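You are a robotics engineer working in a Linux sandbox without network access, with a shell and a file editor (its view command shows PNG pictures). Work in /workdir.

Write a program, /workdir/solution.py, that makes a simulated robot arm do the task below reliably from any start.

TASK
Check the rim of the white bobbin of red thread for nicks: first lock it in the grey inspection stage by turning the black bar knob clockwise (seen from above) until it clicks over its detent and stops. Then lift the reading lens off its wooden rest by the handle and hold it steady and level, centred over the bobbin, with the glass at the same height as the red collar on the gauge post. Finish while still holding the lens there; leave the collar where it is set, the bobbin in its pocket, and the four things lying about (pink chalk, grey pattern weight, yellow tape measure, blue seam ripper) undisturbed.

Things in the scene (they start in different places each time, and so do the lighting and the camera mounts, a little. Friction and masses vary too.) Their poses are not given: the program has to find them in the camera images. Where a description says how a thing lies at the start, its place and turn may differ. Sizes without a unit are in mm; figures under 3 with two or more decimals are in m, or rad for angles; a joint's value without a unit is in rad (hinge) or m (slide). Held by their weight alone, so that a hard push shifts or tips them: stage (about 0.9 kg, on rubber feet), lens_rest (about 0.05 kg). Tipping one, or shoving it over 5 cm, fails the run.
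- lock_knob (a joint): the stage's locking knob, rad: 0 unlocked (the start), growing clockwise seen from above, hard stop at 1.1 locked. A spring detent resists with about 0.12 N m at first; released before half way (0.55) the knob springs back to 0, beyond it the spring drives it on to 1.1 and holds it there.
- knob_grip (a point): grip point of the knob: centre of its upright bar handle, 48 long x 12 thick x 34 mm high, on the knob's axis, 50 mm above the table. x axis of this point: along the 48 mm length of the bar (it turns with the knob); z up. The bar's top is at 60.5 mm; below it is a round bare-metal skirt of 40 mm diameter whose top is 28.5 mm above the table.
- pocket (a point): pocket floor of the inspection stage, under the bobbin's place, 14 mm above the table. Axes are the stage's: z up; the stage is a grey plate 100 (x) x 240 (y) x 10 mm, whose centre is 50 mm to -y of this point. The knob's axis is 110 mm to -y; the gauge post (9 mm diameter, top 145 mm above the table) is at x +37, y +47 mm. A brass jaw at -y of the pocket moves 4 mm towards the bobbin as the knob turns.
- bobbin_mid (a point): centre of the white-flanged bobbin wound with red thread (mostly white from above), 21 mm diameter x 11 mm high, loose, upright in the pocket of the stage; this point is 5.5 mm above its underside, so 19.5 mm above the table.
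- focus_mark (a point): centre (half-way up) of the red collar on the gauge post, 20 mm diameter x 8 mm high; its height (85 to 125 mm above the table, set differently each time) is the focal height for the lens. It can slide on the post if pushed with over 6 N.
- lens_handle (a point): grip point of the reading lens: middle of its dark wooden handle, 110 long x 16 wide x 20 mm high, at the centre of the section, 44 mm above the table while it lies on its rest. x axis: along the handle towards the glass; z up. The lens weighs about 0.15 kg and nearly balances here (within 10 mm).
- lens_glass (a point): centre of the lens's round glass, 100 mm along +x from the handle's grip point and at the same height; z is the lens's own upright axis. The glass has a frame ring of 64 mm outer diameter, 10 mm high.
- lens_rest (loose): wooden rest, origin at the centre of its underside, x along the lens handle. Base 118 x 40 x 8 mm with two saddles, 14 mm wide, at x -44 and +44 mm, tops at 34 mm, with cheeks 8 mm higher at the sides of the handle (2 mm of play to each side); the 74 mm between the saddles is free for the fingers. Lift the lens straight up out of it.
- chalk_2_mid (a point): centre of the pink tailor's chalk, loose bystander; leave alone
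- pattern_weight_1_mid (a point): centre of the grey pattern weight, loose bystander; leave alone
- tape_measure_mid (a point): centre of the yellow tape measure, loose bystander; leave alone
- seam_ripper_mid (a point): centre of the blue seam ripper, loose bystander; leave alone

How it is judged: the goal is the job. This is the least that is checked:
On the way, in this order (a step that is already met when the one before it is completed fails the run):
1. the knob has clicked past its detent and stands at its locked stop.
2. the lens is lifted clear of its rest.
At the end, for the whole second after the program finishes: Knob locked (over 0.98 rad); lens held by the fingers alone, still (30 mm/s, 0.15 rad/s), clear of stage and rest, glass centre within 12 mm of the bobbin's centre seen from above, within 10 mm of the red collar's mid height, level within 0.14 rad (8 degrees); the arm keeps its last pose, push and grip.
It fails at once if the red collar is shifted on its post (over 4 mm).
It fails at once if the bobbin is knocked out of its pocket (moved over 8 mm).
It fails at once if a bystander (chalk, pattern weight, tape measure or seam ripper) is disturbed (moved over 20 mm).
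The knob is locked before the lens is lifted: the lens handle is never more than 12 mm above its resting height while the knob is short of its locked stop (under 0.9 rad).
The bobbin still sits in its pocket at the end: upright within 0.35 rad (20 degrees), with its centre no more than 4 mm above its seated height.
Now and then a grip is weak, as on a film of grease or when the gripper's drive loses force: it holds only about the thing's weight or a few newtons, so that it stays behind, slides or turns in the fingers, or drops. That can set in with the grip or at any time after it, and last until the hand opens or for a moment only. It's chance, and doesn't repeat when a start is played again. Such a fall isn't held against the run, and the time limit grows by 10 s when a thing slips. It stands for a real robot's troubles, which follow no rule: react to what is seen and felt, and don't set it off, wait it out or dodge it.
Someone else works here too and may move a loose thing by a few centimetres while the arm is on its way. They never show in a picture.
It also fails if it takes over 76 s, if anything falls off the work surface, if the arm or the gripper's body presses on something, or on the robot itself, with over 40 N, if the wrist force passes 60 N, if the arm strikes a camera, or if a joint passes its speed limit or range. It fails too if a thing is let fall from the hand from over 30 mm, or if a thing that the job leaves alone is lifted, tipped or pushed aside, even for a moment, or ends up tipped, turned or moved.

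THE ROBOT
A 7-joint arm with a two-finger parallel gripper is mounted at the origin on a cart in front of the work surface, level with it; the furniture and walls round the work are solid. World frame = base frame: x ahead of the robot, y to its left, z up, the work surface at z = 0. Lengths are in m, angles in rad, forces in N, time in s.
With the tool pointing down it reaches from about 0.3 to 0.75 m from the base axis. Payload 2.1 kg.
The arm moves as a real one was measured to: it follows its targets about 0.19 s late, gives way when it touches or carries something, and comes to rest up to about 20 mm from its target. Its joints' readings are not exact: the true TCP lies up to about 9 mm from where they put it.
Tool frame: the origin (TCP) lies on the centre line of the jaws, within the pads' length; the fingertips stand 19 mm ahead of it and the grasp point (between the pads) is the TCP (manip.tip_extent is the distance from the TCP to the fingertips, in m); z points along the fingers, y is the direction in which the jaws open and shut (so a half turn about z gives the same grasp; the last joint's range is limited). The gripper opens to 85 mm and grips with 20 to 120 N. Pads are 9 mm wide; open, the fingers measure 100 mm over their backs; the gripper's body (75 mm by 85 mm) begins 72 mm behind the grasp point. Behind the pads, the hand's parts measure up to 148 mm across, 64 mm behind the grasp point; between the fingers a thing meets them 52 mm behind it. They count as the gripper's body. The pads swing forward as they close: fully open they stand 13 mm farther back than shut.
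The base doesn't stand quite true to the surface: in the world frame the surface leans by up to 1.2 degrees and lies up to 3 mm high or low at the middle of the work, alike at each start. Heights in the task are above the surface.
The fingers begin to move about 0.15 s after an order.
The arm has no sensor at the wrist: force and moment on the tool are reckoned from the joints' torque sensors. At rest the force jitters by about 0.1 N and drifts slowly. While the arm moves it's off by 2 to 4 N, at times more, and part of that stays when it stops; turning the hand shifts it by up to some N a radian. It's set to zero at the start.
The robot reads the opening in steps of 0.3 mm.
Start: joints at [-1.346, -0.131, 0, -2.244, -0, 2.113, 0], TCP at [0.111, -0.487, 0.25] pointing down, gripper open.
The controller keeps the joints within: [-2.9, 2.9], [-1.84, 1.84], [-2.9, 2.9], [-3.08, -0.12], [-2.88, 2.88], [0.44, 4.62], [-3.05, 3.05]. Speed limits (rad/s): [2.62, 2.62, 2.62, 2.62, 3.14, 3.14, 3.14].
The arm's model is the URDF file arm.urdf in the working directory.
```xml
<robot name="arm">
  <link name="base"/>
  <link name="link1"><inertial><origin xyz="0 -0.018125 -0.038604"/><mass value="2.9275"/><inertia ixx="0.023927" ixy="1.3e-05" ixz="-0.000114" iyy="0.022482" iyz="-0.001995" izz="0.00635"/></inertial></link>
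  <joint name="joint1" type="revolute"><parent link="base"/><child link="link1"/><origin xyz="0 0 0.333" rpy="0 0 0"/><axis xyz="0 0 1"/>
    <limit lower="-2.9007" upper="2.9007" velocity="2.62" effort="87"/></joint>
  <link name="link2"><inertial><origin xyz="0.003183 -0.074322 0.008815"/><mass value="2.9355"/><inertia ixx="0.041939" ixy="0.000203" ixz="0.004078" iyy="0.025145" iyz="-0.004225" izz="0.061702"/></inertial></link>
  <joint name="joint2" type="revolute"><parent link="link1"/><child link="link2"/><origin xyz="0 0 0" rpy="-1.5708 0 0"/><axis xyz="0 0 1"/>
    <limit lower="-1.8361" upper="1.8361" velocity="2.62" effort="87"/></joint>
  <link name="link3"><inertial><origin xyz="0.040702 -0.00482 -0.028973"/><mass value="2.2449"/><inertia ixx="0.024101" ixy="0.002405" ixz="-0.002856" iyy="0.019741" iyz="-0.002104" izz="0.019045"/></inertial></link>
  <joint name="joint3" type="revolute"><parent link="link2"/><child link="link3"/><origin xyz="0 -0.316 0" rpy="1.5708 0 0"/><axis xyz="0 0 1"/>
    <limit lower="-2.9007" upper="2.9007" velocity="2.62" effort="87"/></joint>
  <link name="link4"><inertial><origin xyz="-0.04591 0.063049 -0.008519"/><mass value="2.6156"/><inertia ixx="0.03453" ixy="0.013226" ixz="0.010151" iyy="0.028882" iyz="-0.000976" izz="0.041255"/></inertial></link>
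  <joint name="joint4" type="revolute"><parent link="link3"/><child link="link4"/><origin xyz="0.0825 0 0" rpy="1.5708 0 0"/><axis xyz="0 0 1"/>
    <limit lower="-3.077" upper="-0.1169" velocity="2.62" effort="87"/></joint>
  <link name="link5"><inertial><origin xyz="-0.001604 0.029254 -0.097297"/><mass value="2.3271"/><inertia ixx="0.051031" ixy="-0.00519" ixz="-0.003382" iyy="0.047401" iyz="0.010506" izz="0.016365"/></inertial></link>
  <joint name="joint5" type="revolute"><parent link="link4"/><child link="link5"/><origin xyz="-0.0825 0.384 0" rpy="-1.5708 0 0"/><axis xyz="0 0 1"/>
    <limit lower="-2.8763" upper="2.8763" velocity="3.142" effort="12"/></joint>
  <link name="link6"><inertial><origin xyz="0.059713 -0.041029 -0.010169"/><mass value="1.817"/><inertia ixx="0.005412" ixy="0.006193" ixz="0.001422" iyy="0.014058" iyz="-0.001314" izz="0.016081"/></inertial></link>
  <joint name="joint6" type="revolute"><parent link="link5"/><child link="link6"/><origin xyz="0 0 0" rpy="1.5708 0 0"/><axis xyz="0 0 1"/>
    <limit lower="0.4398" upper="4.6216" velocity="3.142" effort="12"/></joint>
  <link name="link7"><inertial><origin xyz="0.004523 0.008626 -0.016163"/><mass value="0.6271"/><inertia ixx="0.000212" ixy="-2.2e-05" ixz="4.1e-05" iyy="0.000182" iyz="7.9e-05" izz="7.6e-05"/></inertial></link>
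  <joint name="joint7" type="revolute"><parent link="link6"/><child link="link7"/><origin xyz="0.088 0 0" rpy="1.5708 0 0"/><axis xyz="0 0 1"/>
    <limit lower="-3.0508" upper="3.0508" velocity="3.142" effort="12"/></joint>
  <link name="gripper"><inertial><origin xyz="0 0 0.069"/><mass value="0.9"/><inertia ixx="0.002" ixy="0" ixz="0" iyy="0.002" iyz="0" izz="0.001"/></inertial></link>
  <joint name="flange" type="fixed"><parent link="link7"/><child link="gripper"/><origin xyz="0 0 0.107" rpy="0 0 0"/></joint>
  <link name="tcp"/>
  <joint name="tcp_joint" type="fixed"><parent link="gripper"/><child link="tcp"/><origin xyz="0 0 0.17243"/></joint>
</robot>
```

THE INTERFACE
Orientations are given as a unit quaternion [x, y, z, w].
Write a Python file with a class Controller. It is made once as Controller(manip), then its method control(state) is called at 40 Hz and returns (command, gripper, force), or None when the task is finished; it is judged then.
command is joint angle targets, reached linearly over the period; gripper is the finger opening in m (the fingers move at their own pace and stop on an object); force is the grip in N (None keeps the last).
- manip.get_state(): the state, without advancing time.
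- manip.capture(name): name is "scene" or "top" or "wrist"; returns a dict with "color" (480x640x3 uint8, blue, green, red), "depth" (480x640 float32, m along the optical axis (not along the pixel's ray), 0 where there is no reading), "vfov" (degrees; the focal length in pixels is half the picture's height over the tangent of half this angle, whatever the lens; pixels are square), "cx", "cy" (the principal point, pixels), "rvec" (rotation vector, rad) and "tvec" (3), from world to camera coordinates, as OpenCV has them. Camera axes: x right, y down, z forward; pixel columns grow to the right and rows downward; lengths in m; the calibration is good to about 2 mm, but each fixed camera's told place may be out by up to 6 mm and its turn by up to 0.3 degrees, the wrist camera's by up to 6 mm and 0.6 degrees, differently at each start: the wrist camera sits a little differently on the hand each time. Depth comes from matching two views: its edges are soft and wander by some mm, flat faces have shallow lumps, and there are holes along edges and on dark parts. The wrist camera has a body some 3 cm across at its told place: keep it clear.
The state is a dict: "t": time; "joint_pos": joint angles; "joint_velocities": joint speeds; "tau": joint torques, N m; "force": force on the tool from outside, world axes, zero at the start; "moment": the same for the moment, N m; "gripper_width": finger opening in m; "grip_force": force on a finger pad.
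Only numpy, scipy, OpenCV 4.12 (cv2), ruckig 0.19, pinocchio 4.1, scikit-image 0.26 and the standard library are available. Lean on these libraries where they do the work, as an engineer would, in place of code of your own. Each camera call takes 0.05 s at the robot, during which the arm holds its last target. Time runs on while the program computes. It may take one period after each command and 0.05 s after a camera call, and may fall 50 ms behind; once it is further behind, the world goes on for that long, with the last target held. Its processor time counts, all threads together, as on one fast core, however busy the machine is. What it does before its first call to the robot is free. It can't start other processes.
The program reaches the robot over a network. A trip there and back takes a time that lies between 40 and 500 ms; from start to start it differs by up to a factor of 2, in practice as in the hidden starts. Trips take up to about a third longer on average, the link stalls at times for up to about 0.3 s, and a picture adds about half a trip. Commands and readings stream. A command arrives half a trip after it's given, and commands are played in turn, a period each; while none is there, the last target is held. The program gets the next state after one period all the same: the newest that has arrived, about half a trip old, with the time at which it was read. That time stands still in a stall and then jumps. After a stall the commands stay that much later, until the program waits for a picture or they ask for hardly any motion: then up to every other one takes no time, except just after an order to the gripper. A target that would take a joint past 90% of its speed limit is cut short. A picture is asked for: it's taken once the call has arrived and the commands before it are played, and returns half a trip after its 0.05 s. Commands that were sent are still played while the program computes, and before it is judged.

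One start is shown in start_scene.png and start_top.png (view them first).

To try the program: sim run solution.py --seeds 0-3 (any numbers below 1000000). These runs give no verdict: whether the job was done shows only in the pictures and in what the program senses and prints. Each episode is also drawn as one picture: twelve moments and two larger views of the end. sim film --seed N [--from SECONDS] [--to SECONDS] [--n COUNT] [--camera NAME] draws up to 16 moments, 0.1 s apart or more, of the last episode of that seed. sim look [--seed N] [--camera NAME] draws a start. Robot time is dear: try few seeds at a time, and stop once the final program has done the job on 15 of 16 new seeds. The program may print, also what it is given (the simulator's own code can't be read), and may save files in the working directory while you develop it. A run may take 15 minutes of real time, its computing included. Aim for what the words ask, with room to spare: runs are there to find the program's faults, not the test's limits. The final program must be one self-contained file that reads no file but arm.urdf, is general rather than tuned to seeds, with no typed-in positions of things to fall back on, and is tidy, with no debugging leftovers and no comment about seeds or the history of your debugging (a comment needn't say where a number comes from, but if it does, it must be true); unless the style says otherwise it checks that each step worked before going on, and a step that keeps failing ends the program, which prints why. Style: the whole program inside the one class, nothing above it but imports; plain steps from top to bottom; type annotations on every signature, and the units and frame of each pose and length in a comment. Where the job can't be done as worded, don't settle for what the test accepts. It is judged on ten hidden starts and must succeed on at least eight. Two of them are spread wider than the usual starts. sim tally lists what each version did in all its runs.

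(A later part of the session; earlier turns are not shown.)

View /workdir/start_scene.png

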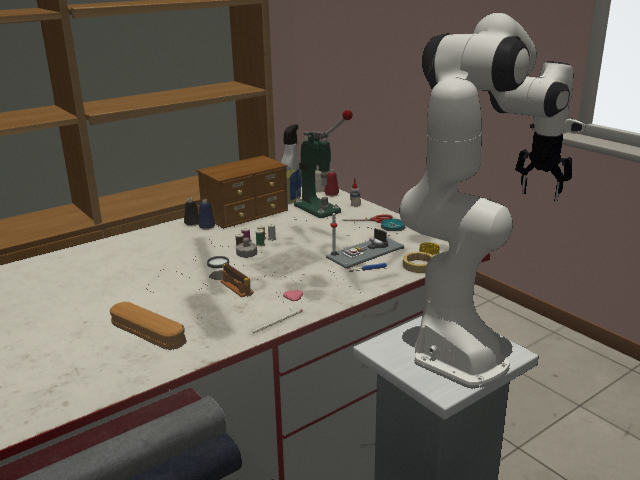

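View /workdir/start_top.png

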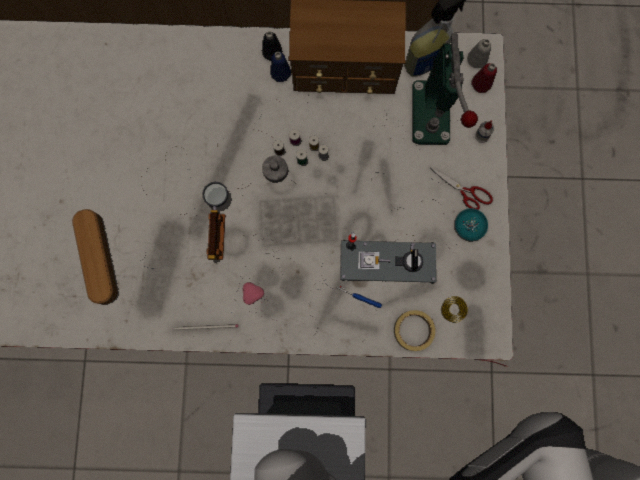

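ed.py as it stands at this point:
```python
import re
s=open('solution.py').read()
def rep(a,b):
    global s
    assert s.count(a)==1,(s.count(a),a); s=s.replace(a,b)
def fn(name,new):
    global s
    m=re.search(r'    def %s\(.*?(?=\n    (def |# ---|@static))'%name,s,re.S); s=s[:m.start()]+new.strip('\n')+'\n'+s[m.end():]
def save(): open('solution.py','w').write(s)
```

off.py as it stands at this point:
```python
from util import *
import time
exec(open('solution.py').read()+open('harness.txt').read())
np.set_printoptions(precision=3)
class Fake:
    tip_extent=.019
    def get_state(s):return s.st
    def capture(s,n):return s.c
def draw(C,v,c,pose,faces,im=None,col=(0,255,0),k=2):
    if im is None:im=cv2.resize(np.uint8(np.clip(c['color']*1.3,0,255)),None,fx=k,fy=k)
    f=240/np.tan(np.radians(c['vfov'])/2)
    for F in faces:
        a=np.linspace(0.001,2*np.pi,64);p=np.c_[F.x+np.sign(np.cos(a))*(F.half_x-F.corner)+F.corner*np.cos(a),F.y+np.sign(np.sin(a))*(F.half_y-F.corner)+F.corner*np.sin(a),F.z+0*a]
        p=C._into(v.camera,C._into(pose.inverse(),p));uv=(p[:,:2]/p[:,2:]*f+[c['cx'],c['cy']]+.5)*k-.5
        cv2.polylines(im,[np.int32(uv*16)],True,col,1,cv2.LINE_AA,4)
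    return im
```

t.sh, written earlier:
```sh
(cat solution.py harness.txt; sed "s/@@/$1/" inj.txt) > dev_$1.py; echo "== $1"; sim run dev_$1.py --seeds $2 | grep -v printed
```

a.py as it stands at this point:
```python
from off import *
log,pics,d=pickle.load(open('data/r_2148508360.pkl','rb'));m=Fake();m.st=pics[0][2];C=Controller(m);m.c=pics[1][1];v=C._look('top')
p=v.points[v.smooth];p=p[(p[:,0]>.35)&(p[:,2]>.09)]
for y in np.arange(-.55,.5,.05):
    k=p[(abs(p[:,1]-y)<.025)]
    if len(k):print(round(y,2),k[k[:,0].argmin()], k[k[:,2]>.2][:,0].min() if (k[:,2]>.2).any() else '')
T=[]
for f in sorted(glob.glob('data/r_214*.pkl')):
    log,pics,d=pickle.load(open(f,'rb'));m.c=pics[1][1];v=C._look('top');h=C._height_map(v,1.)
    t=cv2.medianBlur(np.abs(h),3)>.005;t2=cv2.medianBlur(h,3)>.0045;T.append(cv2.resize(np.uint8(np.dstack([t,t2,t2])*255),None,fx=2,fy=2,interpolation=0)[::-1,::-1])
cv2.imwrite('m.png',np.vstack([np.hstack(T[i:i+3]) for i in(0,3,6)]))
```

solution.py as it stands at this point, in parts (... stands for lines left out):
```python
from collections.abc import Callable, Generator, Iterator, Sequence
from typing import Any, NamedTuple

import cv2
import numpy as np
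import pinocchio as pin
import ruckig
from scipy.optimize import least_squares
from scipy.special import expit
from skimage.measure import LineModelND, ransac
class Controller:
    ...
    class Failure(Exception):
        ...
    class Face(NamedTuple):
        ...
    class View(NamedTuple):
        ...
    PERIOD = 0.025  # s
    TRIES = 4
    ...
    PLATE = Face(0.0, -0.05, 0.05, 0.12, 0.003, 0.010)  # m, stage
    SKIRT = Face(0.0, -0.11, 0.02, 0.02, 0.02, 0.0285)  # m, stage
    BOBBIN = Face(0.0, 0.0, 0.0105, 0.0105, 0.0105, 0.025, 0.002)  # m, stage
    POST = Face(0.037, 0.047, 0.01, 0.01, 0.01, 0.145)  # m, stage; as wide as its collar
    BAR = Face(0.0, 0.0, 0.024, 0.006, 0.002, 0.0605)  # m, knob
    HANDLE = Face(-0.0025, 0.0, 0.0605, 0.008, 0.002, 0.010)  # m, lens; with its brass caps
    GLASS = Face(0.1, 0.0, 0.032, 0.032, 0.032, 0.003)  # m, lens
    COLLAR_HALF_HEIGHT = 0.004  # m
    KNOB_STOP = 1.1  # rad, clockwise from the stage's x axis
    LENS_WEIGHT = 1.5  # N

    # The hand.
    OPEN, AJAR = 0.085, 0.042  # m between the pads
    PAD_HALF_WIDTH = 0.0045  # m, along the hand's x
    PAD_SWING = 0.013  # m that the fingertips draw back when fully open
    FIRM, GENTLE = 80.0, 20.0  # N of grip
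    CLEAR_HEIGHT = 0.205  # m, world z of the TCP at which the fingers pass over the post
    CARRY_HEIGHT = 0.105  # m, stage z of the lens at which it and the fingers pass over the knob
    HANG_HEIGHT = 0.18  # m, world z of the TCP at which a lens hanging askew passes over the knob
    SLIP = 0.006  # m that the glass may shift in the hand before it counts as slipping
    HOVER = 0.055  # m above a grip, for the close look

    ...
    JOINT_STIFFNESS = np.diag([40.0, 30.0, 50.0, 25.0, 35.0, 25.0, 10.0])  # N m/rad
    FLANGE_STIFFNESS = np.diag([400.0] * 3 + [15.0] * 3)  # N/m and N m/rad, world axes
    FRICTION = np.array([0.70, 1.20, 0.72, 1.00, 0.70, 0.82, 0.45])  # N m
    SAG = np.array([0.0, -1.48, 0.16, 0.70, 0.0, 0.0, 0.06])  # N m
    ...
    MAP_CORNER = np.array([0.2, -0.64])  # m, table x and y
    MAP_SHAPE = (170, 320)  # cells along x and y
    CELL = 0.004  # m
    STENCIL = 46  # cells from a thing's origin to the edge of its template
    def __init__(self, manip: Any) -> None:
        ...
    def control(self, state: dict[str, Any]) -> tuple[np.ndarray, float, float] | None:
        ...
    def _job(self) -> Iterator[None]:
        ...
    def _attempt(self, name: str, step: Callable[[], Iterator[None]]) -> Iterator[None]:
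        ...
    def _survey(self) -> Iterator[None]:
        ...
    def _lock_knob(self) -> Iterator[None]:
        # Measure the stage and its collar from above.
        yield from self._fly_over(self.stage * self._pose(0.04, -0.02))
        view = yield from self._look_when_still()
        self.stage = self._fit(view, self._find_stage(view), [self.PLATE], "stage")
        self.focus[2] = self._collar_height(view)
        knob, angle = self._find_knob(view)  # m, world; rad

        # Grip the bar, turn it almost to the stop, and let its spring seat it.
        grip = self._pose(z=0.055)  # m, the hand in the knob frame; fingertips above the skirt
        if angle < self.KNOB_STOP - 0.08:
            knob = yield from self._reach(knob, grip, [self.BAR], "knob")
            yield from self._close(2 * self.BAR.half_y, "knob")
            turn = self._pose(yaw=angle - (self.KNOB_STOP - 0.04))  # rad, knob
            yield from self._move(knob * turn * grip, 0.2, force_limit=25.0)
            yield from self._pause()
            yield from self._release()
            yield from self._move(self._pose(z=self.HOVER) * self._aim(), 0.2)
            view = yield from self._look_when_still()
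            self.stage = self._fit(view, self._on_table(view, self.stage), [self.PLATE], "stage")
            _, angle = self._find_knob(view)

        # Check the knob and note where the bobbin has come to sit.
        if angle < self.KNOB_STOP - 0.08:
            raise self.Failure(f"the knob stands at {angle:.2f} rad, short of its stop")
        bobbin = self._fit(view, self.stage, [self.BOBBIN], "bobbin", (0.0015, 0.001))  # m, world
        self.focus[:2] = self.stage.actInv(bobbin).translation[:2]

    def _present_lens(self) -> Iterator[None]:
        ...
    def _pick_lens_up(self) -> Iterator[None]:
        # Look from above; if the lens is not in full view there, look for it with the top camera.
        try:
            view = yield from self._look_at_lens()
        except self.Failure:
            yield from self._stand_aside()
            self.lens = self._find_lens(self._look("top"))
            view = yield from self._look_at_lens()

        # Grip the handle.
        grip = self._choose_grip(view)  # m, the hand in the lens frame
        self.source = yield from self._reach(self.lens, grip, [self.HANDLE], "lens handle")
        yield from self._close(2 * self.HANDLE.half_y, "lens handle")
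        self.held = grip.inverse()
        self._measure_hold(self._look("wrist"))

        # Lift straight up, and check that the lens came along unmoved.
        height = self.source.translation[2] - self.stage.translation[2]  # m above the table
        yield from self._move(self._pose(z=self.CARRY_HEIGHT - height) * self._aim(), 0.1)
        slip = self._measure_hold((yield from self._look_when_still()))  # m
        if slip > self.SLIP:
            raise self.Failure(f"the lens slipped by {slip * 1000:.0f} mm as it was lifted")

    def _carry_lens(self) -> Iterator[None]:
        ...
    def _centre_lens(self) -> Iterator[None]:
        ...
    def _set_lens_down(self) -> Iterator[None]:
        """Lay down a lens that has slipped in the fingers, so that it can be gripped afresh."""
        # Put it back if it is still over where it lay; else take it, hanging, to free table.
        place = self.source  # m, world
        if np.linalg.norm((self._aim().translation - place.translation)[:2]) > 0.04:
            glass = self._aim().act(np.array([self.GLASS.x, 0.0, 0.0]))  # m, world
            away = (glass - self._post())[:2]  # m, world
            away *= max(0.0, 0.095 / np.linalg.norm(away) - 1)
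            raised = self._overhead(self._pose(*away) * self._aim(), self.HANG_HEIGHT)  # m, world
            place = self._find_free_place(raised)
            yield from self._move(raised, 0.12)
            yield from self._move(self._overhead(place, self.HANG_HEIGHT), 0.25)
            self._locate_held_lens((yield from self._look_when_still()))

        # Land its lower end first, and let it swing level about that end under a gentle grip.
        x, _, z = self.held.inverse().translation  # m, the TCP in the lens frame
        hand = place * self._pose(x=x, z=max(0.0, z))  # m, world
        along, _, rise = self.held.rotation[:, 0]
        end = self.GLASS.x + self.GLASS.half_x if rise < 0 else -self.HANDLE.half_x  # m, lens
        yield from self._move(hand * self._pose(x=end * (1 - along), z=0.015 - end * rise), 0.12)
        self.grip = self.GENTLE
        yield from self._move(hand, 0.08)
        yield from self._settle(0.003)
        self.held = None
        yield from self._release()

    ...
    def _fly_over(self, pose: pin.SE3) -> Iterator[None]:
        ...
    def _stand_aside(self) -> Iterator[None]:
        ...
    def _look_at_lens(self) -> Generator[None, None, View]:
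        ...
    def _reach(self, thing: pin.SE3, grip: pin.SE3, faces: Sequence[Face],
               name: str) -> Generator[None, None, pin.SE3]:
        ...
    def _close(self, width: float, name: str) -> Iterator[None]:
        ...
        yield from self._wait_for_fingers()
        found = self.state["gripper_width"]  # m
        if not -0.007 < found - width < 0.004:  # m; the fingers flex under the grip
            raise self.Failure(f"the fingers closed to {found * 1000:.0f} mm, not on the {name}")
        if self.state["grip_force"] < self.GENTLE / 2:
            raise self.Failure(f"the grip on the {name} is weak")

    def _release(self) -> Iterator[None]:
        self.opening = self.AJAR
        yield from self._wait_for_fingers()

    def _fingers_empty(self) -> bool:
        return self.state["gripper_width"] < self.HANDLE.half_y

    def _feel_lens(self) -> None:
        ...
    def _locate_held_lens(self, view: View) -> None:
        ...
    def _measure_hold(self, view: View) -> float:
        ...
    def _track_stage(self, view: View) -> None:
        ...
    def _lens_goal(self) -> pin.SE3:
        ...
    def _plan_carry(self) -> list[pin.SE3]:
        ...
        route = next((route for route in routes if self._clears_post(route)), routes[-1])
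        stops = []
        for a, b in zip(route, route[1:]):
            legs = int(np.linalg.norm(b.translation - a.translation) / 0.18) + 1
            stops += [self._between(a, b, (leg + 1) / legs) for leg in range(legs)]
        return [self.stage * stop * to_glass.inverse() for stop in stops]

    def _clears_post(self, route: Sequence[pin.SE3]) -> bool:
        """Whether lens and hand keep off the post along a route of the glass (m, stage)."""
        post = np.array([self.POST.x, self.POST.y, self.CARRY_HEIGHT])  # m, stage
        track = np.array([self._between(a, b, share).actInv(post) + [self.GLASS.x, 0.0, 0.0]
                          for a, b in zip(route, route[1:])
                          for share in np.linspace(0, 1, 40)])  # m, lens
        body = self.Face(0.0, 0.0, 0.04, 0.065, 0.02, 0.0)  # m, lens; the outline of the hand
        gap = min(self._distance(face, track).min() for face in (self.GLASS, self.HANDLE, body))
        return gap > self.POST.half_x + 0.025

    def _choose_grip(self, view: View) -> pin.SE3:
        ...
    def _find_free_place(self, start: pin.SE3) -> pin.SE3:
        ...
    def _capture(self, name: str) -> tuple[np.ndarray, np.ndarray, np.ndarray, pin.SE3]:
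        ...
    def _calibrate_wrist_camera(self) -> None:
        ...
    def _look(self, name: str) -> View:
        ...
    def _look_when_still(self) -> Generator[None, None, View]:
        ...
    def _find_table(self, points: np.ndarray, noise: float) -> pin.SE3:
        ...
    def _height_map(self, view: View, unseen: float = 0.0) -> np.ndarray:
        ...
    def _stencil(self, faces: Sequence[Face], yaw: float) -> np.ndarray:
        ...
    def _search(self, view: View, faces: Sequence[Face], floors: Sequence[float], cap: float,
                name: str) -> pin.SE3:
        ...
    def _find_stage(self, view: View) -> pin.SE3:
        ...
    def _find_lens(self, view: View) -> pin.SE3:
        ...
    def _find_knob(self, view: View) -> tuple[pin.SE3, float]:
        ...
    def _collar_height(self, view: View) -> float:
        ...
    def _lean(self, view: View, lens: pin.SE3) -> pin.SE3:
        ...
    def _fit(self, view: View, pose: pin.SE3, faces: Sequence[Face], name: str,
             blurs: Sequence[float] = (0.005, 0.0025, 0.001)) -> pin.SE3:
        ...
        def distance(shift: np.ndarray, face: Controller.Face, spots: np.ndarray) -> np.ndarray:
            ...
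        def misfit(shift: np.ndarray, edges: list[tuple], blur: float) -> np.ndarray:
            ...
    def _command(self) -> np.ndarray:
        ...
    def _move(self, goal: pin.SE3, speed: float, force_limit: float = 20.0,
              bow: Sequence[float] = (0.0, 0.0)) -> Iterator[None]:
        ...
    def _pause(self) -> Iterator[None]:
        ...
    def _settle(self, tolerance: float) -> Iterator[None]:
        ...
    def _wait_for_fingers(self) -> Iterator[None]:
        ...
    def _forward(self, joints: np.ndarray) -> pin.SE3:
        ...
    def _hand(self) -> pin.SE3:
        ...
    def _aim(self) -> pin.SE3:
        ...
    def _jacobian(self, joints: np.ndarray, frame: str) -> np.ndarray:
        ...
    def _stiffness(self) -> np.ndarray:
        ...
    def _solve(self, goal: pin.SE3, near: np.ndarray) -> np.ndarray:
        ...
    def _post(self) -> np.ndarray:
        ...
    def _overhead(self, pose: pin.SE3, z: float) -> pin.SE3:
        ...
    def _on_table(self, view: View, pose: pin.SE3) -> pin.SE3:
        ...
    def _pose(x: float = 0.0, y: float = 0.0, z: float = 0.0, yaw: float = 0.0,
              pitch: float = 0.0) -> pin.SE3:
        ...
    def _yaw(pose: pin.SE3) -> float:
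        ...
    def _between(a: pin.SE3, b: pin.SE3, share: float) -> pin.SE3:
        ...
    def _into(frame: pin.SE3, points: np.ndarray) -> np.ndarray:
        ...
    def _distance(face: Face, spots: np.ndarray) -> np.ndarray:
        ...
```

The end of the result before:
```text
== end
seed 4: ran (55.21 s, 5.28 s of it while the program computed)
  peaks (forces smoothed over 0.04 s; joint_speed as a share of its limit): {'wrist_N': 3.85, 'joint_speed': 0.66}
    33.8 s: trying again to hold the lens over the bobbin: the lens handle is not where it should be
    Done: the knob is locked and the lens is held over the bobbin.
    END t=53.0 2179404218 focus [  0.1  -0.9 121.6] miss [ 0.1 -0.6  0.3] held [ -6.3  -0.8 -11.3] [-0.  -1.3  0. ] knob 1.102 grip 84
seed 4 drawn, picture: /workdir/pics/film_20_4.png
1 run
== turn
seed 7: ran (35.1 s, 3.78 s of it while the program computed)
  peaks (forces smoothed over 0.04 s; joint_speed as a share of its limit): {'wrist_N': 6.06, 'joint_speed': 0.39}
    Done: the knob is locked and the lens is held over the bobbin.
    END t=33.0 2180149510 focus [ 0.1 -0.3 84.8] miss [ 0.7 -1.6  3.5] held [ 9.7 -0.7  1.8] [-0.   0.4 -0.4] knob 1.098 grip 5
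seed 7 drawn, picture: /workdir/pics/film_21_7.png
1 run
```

```bash
cd /workdir; awk '$1>34' data/r_2179404218.txt | grep -v pause | cut -c1-140|head -14; sed -i 's/x=-.012/x=-.028/; s/WID=.0158/WID=.0159/' inj.txt; sh t.sh turn 7; awk '$1>23' $(ls -t data/r_*.txt|head -1) | grep -v pause | cut -c1-140
```

```text
35.35 fingers 0.041952 0.0 [ 3.1 -0.9 -0. ]
37.49 search lens [489.7 250.    3.9] [-0.3 -1.9  6. ] 0.85 cpu 0.96
37.49 fit lens [489.4 251.2  19.4] [-0.1 -7.5  4.4] d [-0.7  1.1  0. ] [ 0.   0.  -1.6] q [1.8 1.7]
37.49 fit lens [489.3 251.1  19.6] [-0.1 -7.6  4.4] d [-0.1 -0.   0. ] [-0. -0.  0.] q [1.8 1.9]
37.49 grip [4.  0.  7.7] [ 0. -0.  0.]
40.34 fit lens handle [485.3 254.   19.1] [-0.2 -7.6  4.8] d [-3.9  3.1 -0. ] [-0.   0.   0.3] q [0.7 0. ]
43.24 fit lens handle [483.7 254.3  18.8] [-0.1 -7.6  4.5] d [-1.6  0.5 -0. ] [ 0.   0.  -0.2] q [0.3 0. ]
44.23 fingers 0.012464000000000001 79.06792536945431 [4.3 0.2 0.4]
44.23 fit handle in the fingers [484.2 253.2  20.3] [-0.2 -7.6  4.6] d [-1.8 -0.8  0. ] [ 0.   0.  -0.1] q [4.1 0.2]
44.23 held [-5.8 -0.8 -7.7] [-0.   0.1 -0.1] 0.012464000000000001 79.06792536945431
46.24 fit handle in the fingers [483.7 252.5 113.2] [-0.3 -9.1  4.8] d [-0.8 -0.8  0. ] [-0.  0.  0.] q [1.7 0.3]
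46.24 held [ -6.4  -0.8 -11.4] [-0.  -1.4  0. ] 0.011856 83.4999400516972
47.89 fit handle in the fingers [478.  250.5 215.8] [-0.1 -2.2  4.9] d [-0.1 -0.6 -0. ] [-0.  0.  0.] q [1.3 0.1]
47.89 held [ -6.2  -0.6 -11.4] [-0.  -1.4  0. ] 0.011856 83.53491212430527
== turn
seed 7: ran (54.93 s, 5.2 s of it while the program computed)
  peaks (forces smoothed over 0.04 s; joint_speed as a share of its limit): {'wrist_N': 6.12, 'joint_speed': 0.4}
    29.2 s: trying again to hold the lens over the bobbin: the lens has turned in the fingers by 0.69 rad
    Done: the knob is locked and the lens is held over the bobbin.
    END t=52.8 2181597107 focus [ 0.3 -0.1 84.9] miss [ 0.2 -0.2 -0. ] held [ -6.3  -0.6 -13.1] [-0.   0.3 -0.1] knob 1.098 grip 80
seed 7 drawn, picture: /workdir/pics/film_22_7.png
1 run
23.34 fit lens handle [492.4 351.2  46.7] [-0.2 -2.2 14.8] d [-1.5  0.4 -0. ] [-0. -0.  0.] q [0.4 0. ]
24.32 fingers 0.013376 78.15605474374479 [-1.8  1.6 -2.1]
24.32 fit handle in the fingers [492.7 351.   49.3] [-0.2 -2.1 14.1] d [-1.9 -0.9 -0. ] [ 0.   0.  -0.7] q [5.9 0.1]
24.32 held [26.1 -0.9  1.6] [-0.   0.2 -0.7] 0.013376 78.15605474374479
25.98 fit handle in the fingers [493.5 350.5 113.7] [-0.2 -1.8 14.2] d [ 0.2 -0.9 -0. ] [ 0.   0.  -0.6] q [6.1 0.3]
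25.98 held [26.1 -0.9  1.4] [-0.   0.5 -0.6] 0.013376 78.26903764867438
27.59 fit handle in the fingers [460.3 257.6 110.1] [-0.4  1.8  2. ] d [ 0.3 -0.6  0. ] [ 0.   0.  -0.2] q [5.5 0.2]
27.59 held [25.7 -0.6  0. ] [-0.   4.2 -0.2] 0.015808000000000003 4.718382731080055
29.23 fit handle in the fingers [426.3 166.   90.9] [ -0.6  33.5 -11.2] d [-0.9 -0.8  0. ] [-0.   0.   0.1] q [15.   0.2]
29.23 held [ 18.6  -0.8 -15.6] [ 0.1 39.7  0.1] 0.015808000000000003 2.5677289813756943
32.17 fit handle in the fingers [467.  205.4 165.8] [ -0.1  39.4 -10.9] d [ 7.5 -1.  -0. ] [ 0.   0.  -0.1] q [14.4  0. ]
32.17 held [ 18.  -1. -15.] [-0.1 39.6 -0.1] 0.015808000000000003 2.5652488321065903
36.06 fingers 0.041952 0.0 [-2.3 -1.2 -0.2]
38.48 search lens [461.7 206.    3.1] [  0.4  -2.  -12. ] 0.85 cpu 1.17
38.48 fit lens [458.8 207.   12.5] [  0.4  -2.  -10.7] d [-2.8  0.4  0. ] [-0.  -0.   1.3] q [2.8 0.5]
38.48 fit lens [458.8 207.   12.5] [  0.4  -2.1 -10.6] d [ 0. -0. -0.] [ 0. -0.  0.] q [2.7 0.7]
38.48 grip [ 4.   0.  13.8] [ 0. -0.  0.]
41.14 fit lens handle [454.8 209.   12.4] [  0.4  -2.1 -10.4] d [-4.3  1.2 -0. ] [-0.  -0.   0.3] q [0.7 0.2]
44.37 fit lens handle [452.9 209.4  12.3] [  0.4  -2.1 -10.4] d [-1.9  0.1 -0. ] [ 0.  0. -0.] q [0.1 0. ]
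45.33 fingers 0.011856 79.76233315566787 [-3.2  0.1 -1.8]
45.33 fit handle in the fingers [453.1 209.2  13.9] [  0.4  -2.  -10.5] d [-2.3 -0.5  0. ] [ 0.   0.  -0.1] q [1.4 0.2]
45.33 held [ -6.3  -0.5 -13. ] [-0.   0.1 -0.1] 0.011856 79.76233315566787
47.31 fit handle in the fingers [453.  208.3 113.5] [  0.4  -2.2 -10.5] d [ 0.2 -0.6  0. ] [ 0.   0.  -0.2] q [1.3 0.2]
47.31 held [ -6.2  -0.6 -13. ] [-0.   0.1 -0.2] 0.011856 79.86336807123735
48.73 fit handle in the fingers [431.4 164.  106.2] [ -0.6  -1.8 -11. ] d [ 0.  -0.5 -0. ] [ 0.   0.  -0.1] q [1.3 0.4]
48.73 held [ -6.1  -0.5 -13. ] [-0.   0.1 -0.1] 0.011856 79.87168860840029
50.53 fit handle in the fingers [417.7  21.1 108.4] [-1.1 -1.6  5.9] d [-0.  -0.6  0. ] [ 0.   0.  -0.2] q [1.9 0.2]
50.53 held [ -6.2  -0.6 -13. ] [-0.   0.1 -0.2] 0.011856 79.88336881426221
50.53 fit stage [548.7  47.9   7.2] [  0.3  -1.8 -11.1] d [-0.4  4.2  0. ] [ 0.   0.  -0.1] q [0.8 0. ]
52.42 fit handle in the fingers [446.9  36.6  88.8] [-0.3 -1.6  6.4] d [-0.1 -0.6 -0. ] [ 0.   0.  -0.1] q [1.9 0.2]
52.42 held [ -6.3  -0.6 -13.1] [-0.   0.3 -0.1] 0.011856 79.86627623431559
52.42 fit stage [548.6  48.1   6.7] [  0.3  -1.8 -11.1] d [-0.2  0.2  0. ] [ 0. -0.  0.] q [1.7 0. ]
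```

```bash
cd /workdir; sim film --seed 7 --from 27 --to 38 --n 12 --camera scene | tee o.txt; cp $(grep -o '/workdir/pics/.*png' o.txt) m.png
```

View /workdir/m.png

```text
picture: /workdir/pics/part_0_7.png
```

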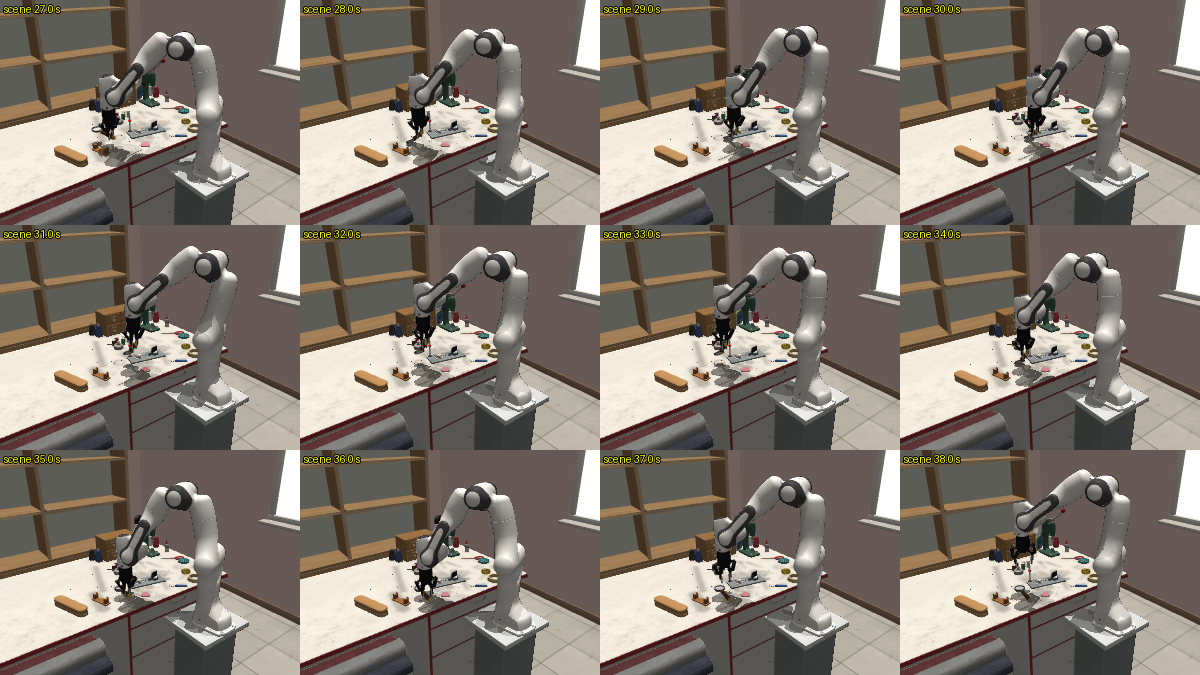

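```bash
cd /workdir; cat > e2.py <<'E'
from ed import *
rep("from typing","from contextlib import suppress\nfrom typing")
rep("80.0, 20.0","60.0, 20.0")
rep('''            self._locate_held_lens((yield from self._look_when_still()))
''','''            with suppress(self.Failure):  # if its handle is hidden, go by the last sight of it
                self._locate_held_lens((yield from self._look_when_still()))
''')
rep('''            glass = self._aim().act(np.array([self.GLASS.x, 0.0, 0.0]))  # m, world
            away = (glass - self._post())[:2]  # m, world
            away *= max(0.0, 0.095 / np.linalg.norm(away) - 1)
            raised = self._overhead(self._pose(*away) * self._aim(), self.HANG_HEIGHT)  # m, world
''','''            raised = self._overhead(self._off_post(self._aim(), 0.1), self.HANG_HEIGHT)  # m, world
''')
rep('''        yield from self._move(self._pose(z=self.CARRY_HEIGHT - height) * self._aim(), 0.1)
''','''        lifted = self._pose(z=self.CARRY_HEIGHT - height) * self._aim()  # m, world
        yield from self._move(self._off_post(lifted, 0.06), 0.1)
''')
rep('''    def _clears_post(''','''    def _off_post(self, hand: pin.SE3, distance: float) -> pin.SE3:
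        """A hand pose (m, world), shifted if need be to put the glass distance (m) off the post."""
        away = (hand.act(np.array([self.GLASS.x, 0.0, 0.0])) - self._post())[:2]  # m, world
        return self._pose(*away * max(0.0, distance / np.linalg.norm(away) - 1)) * hand

    def _clears_post(''')
rep('''        gap = min(self._distance(face, track).min() for face in (self.GLASS, self.HANDLE, body))
        return gap > self.POST.half_x + 0.025
''','''        gaps = np.min([self._distance(face, track) for face in (self.GLASS, self.HANDLE, body)], 0)
        return gaps.min() > min(self.POST.half_x + 0.025, gaps[0] - 0.001)
''')
rep('''    def _release(self) -> Iterator[None]:
        self.opening = self.AJAR
''','''    def _release(self, opening: float = AJAR) -> Iterator[None]:
        self.opening = opening  # m
''')
rep('''            yield from self._release()
            yield from self._move(self._pose(z=self.HOVER)''','''            yield from self._release(0.06)  # m; leaves the bar room to spring either way
            yield from self._move(self._pose(z=self.HOVER)''')
save()
E
python e2.py; cat > a.py <<'E'
from off import *
import collections
rng=np.random.default_rng(1);res=collections.defaultdict(list)
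for f in sorted(glob.glob('data/r_214*.pkl')):
    log,pics,d=pickle.load(open(f,'rb'));m=Fake();m.st=pics[0][2];C=Base(m);m.c=pics[0][1];C._calibrate_wrist_camera();m.c=pics[1][1];C.overview=C._look('top')
    W=[p for p in pics[:-4] if p[0]=='wrist']
    def pert():a=rng.uniform(0,7);r=rng.uniform(.02,.045);return C._pose(r*np.cos(a),r*np.sin(a),yaw=rng.uniform(-.15,.15))
    m.c=W[-2][1];v=C._look('wrist');C.stage=pin.SE3(d['stage']);C._track_stage(v);S=C.stage
    for i in range(8):
        C.stage=S*pert()
        try:C._track_stage(v);res['stage'].append(round(np.linalg.norm(S.actInv(C.stage).translation)*1e3))
        except C.Failure:res['stage'].append('F')
    k=[i for i,p in enumerate(W) if p[2]['gripper_width']>.08][-1];m.c=W[k][1];v=C._look('wrist');L=C._find_lens(v);L=C._fit(v,C._lean(v,L),[C.HANDLE,C.GLASS],'')
    m.c=W[k+1][1];v=C._look('wrist');L=C._fit(v,L,[C.HANDLE],'')
    for i in range(8):
        try:res['lens'].append(round(np.linalg.norm(L.actInv(C._fit(v,L*pert(),[C.HANDLE],'')).translation)*1e3))
        except C.Failure:res['lens'].append('F')
    C.stage=S;C.focus=d['focus'];C.lens=C._pose(z=.06)*L
    for p in C._plan_carry()+[C._lens_goal()]:
        st=C._overhead(C._off_post(p,.1),.18);t=time.process_time()
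        try:res['place'].append((round(np.linalg.norm((C._find_free_place(st).translation-st.translation)[:2])*100),round(time.process_time()-t,1)))
        except C.Failure:res['place'].append('F')
for k in res:print(k,*res[k])
bad=0;mx=0;over=0
for i in range(300):
    C=Base(m);ys=[rng.uniform(.1,.45),rng.uniform(-.28,.1)];rng.shuffle(ys)
    C.stage=C._pose(rng.uniform(.43,.68),ys[0],0.005,rng.uniform(-.7,.7));L=C._pose(rng.uniform(.42,.66),ys[1],.049,rng.uniform(-.7,.7));C.focus[2]=rng.uniform(.085,.125)
    if abs(ys[0]-.05-ys[1])<.19:continue
    try:
        n=0;list(C._fly_over(C.stage*C._pose(.04,-.02)));n=1;list(C._move(C.stage*C._pose(0,-.11,.055),.25));list(C._move(C.stage*C._pose(0,-.11,.055,-1.06),.2));n=2
        list(C._fly_over(L*C._pose(.05)));n=3;list(C._move(L,.25));C.lens=C._pose(z=.06)*L;list(C._move(C.lens,.1));n=4;pl=C._plan_carry();over+=max(p.translation[2] for p in pl)>.15
        for p in pl:list(C._move(p,.25))
    except C.Failure as e:bad+=1;print(n,P(C.stage),P(L))
print(bad,over)
E
OMP_NUM_THREADS=1 python a.py
```

```text
stage 0 0 1 0 0 0 0 0 0 0 0 0 0 0 0 0 0 0 0 0 0 0 0 0 0 0 0 0 0 0 0 0 0 0 0 0 0 0 0 0 0 0 0 0 0 0 0 0 0 0 0 0 0 0 0 0 0 0 0 0 0 0 0 0 0 0 0 0 0 0 0 0 0 0 0 0 0 0 0 0
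lens 1 0 0 F 1 1 F 0 0 1 0 F 0 F 0 0 F 0 0 0 1 F F 0 F 0 0 0 F 0 0 F 0 0 F 0 0 0 1 1 0 1 F 0 0 F F F 0 0 0 F 0 0 F 0 0 F F F F 0 F 0 0 F 0 F F F F F 0 F F F F F 1 0
place (0, 0.0) (12, 0.0) (21, 0.0) (20, 0.0) (0, 0.0) (9, 0.0) (23, 0.0) (22, 0.0) (18, 0.0) (22, 0.0) (21, 0.0) (19, 0.0) (9, 0.0) (10, 0.0) (1, 0.0) (4, 0.0) (15, 0.0) (17, 0.0) (2, 0.0) (7, 0.0) (13, 0.0) (14, 0.0) (0, 0.0) (4, 0.0) (17, 0.0) (18, 0.0) (9, 0.0) (9, 0.0) (10, 0.0) (0, 0.0) (9, 0.0) (22, 0.0) (21, 0.0) (0, 0.0) (9, 0.0) (22, 0.0) (21, 0.0)
2 [653.68   -1.819   5.   ] [  0.      0.    -18.296] [656.803 443.357  49.   ] [ 0.    0.   -8.79]
0 [672.976 336.1     5.   ] [ 0.    -0.    27.092] [ 422.348 -256.252   49.   ] [ 0.     0.    -2.159]
2 [449.331 -88.951   5.   ] [ 0.    -0.    34.775] [648.417 410.8    49.   ] [ 0.    0.   -1.11]
0 [668.408 446.542   5.   ] [ 0.    -0.    13.436] [493.275  56.453  49.   ] [ 0.    -0.    10.279]
4 [433.972  19.982   5.   ] [ 0.    -0.    11.055] [497.258 426.091  49.   ] [  0.      0.    -21.822]
2 [476.395 443.497   5.   ] [  0.      0.    -32.803] [437.034 -70.479  49.   ] [ 0.    -0.    10.987]
4 [455.88  -67.896   5.   ] [ 0.    -0.    37.545] [518.844 388.111  49.   ] [ 0.     0.    -1.973]
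0 [657.157 394.669   5.   ] [ 0.    -0.    33.121] [605.077 -64.077  49.   ] [  0.      0.    -30.597]
4 [448.581 -84.991   5.   ] [ 0.    -0.    19.856] [575.586 448.731  49.   ] [  0.      0.    -28.102]
2 [617.84  32.27   5.  ] [ 0.    -0.    35.494] [641.201 427.939  49.   ] [ 0.    -0.     4.254]
2 [ 457.862 -211.561    5.   ] [ 0.    -0.    26.537] [650.643 391.002  49.   ] [ 0.    -0.    18.788]
0 [644.805 413.383   5.   ] [ 0.    -0.    15.312] [ 644.028 -241.566   49.   ] [ 0.   -0.   27.97]
4 [432.546 -15.588   5.   ] [ 0.    -0.     4.452] [542.79  217.483  49.   ] [ 0.   -0.   14.55]
2 [653.97  -95.403   5.   ] [ 0.    -0.    23.625] [609.056 440.452  49.   ] [ 0.    -0.    22.223]
2 [563.685  23.256   5.   ] [ 0.    -0.    26.699] [628.519 420.977  49.   ] [  0.      0.    -11.419]
15 7
```

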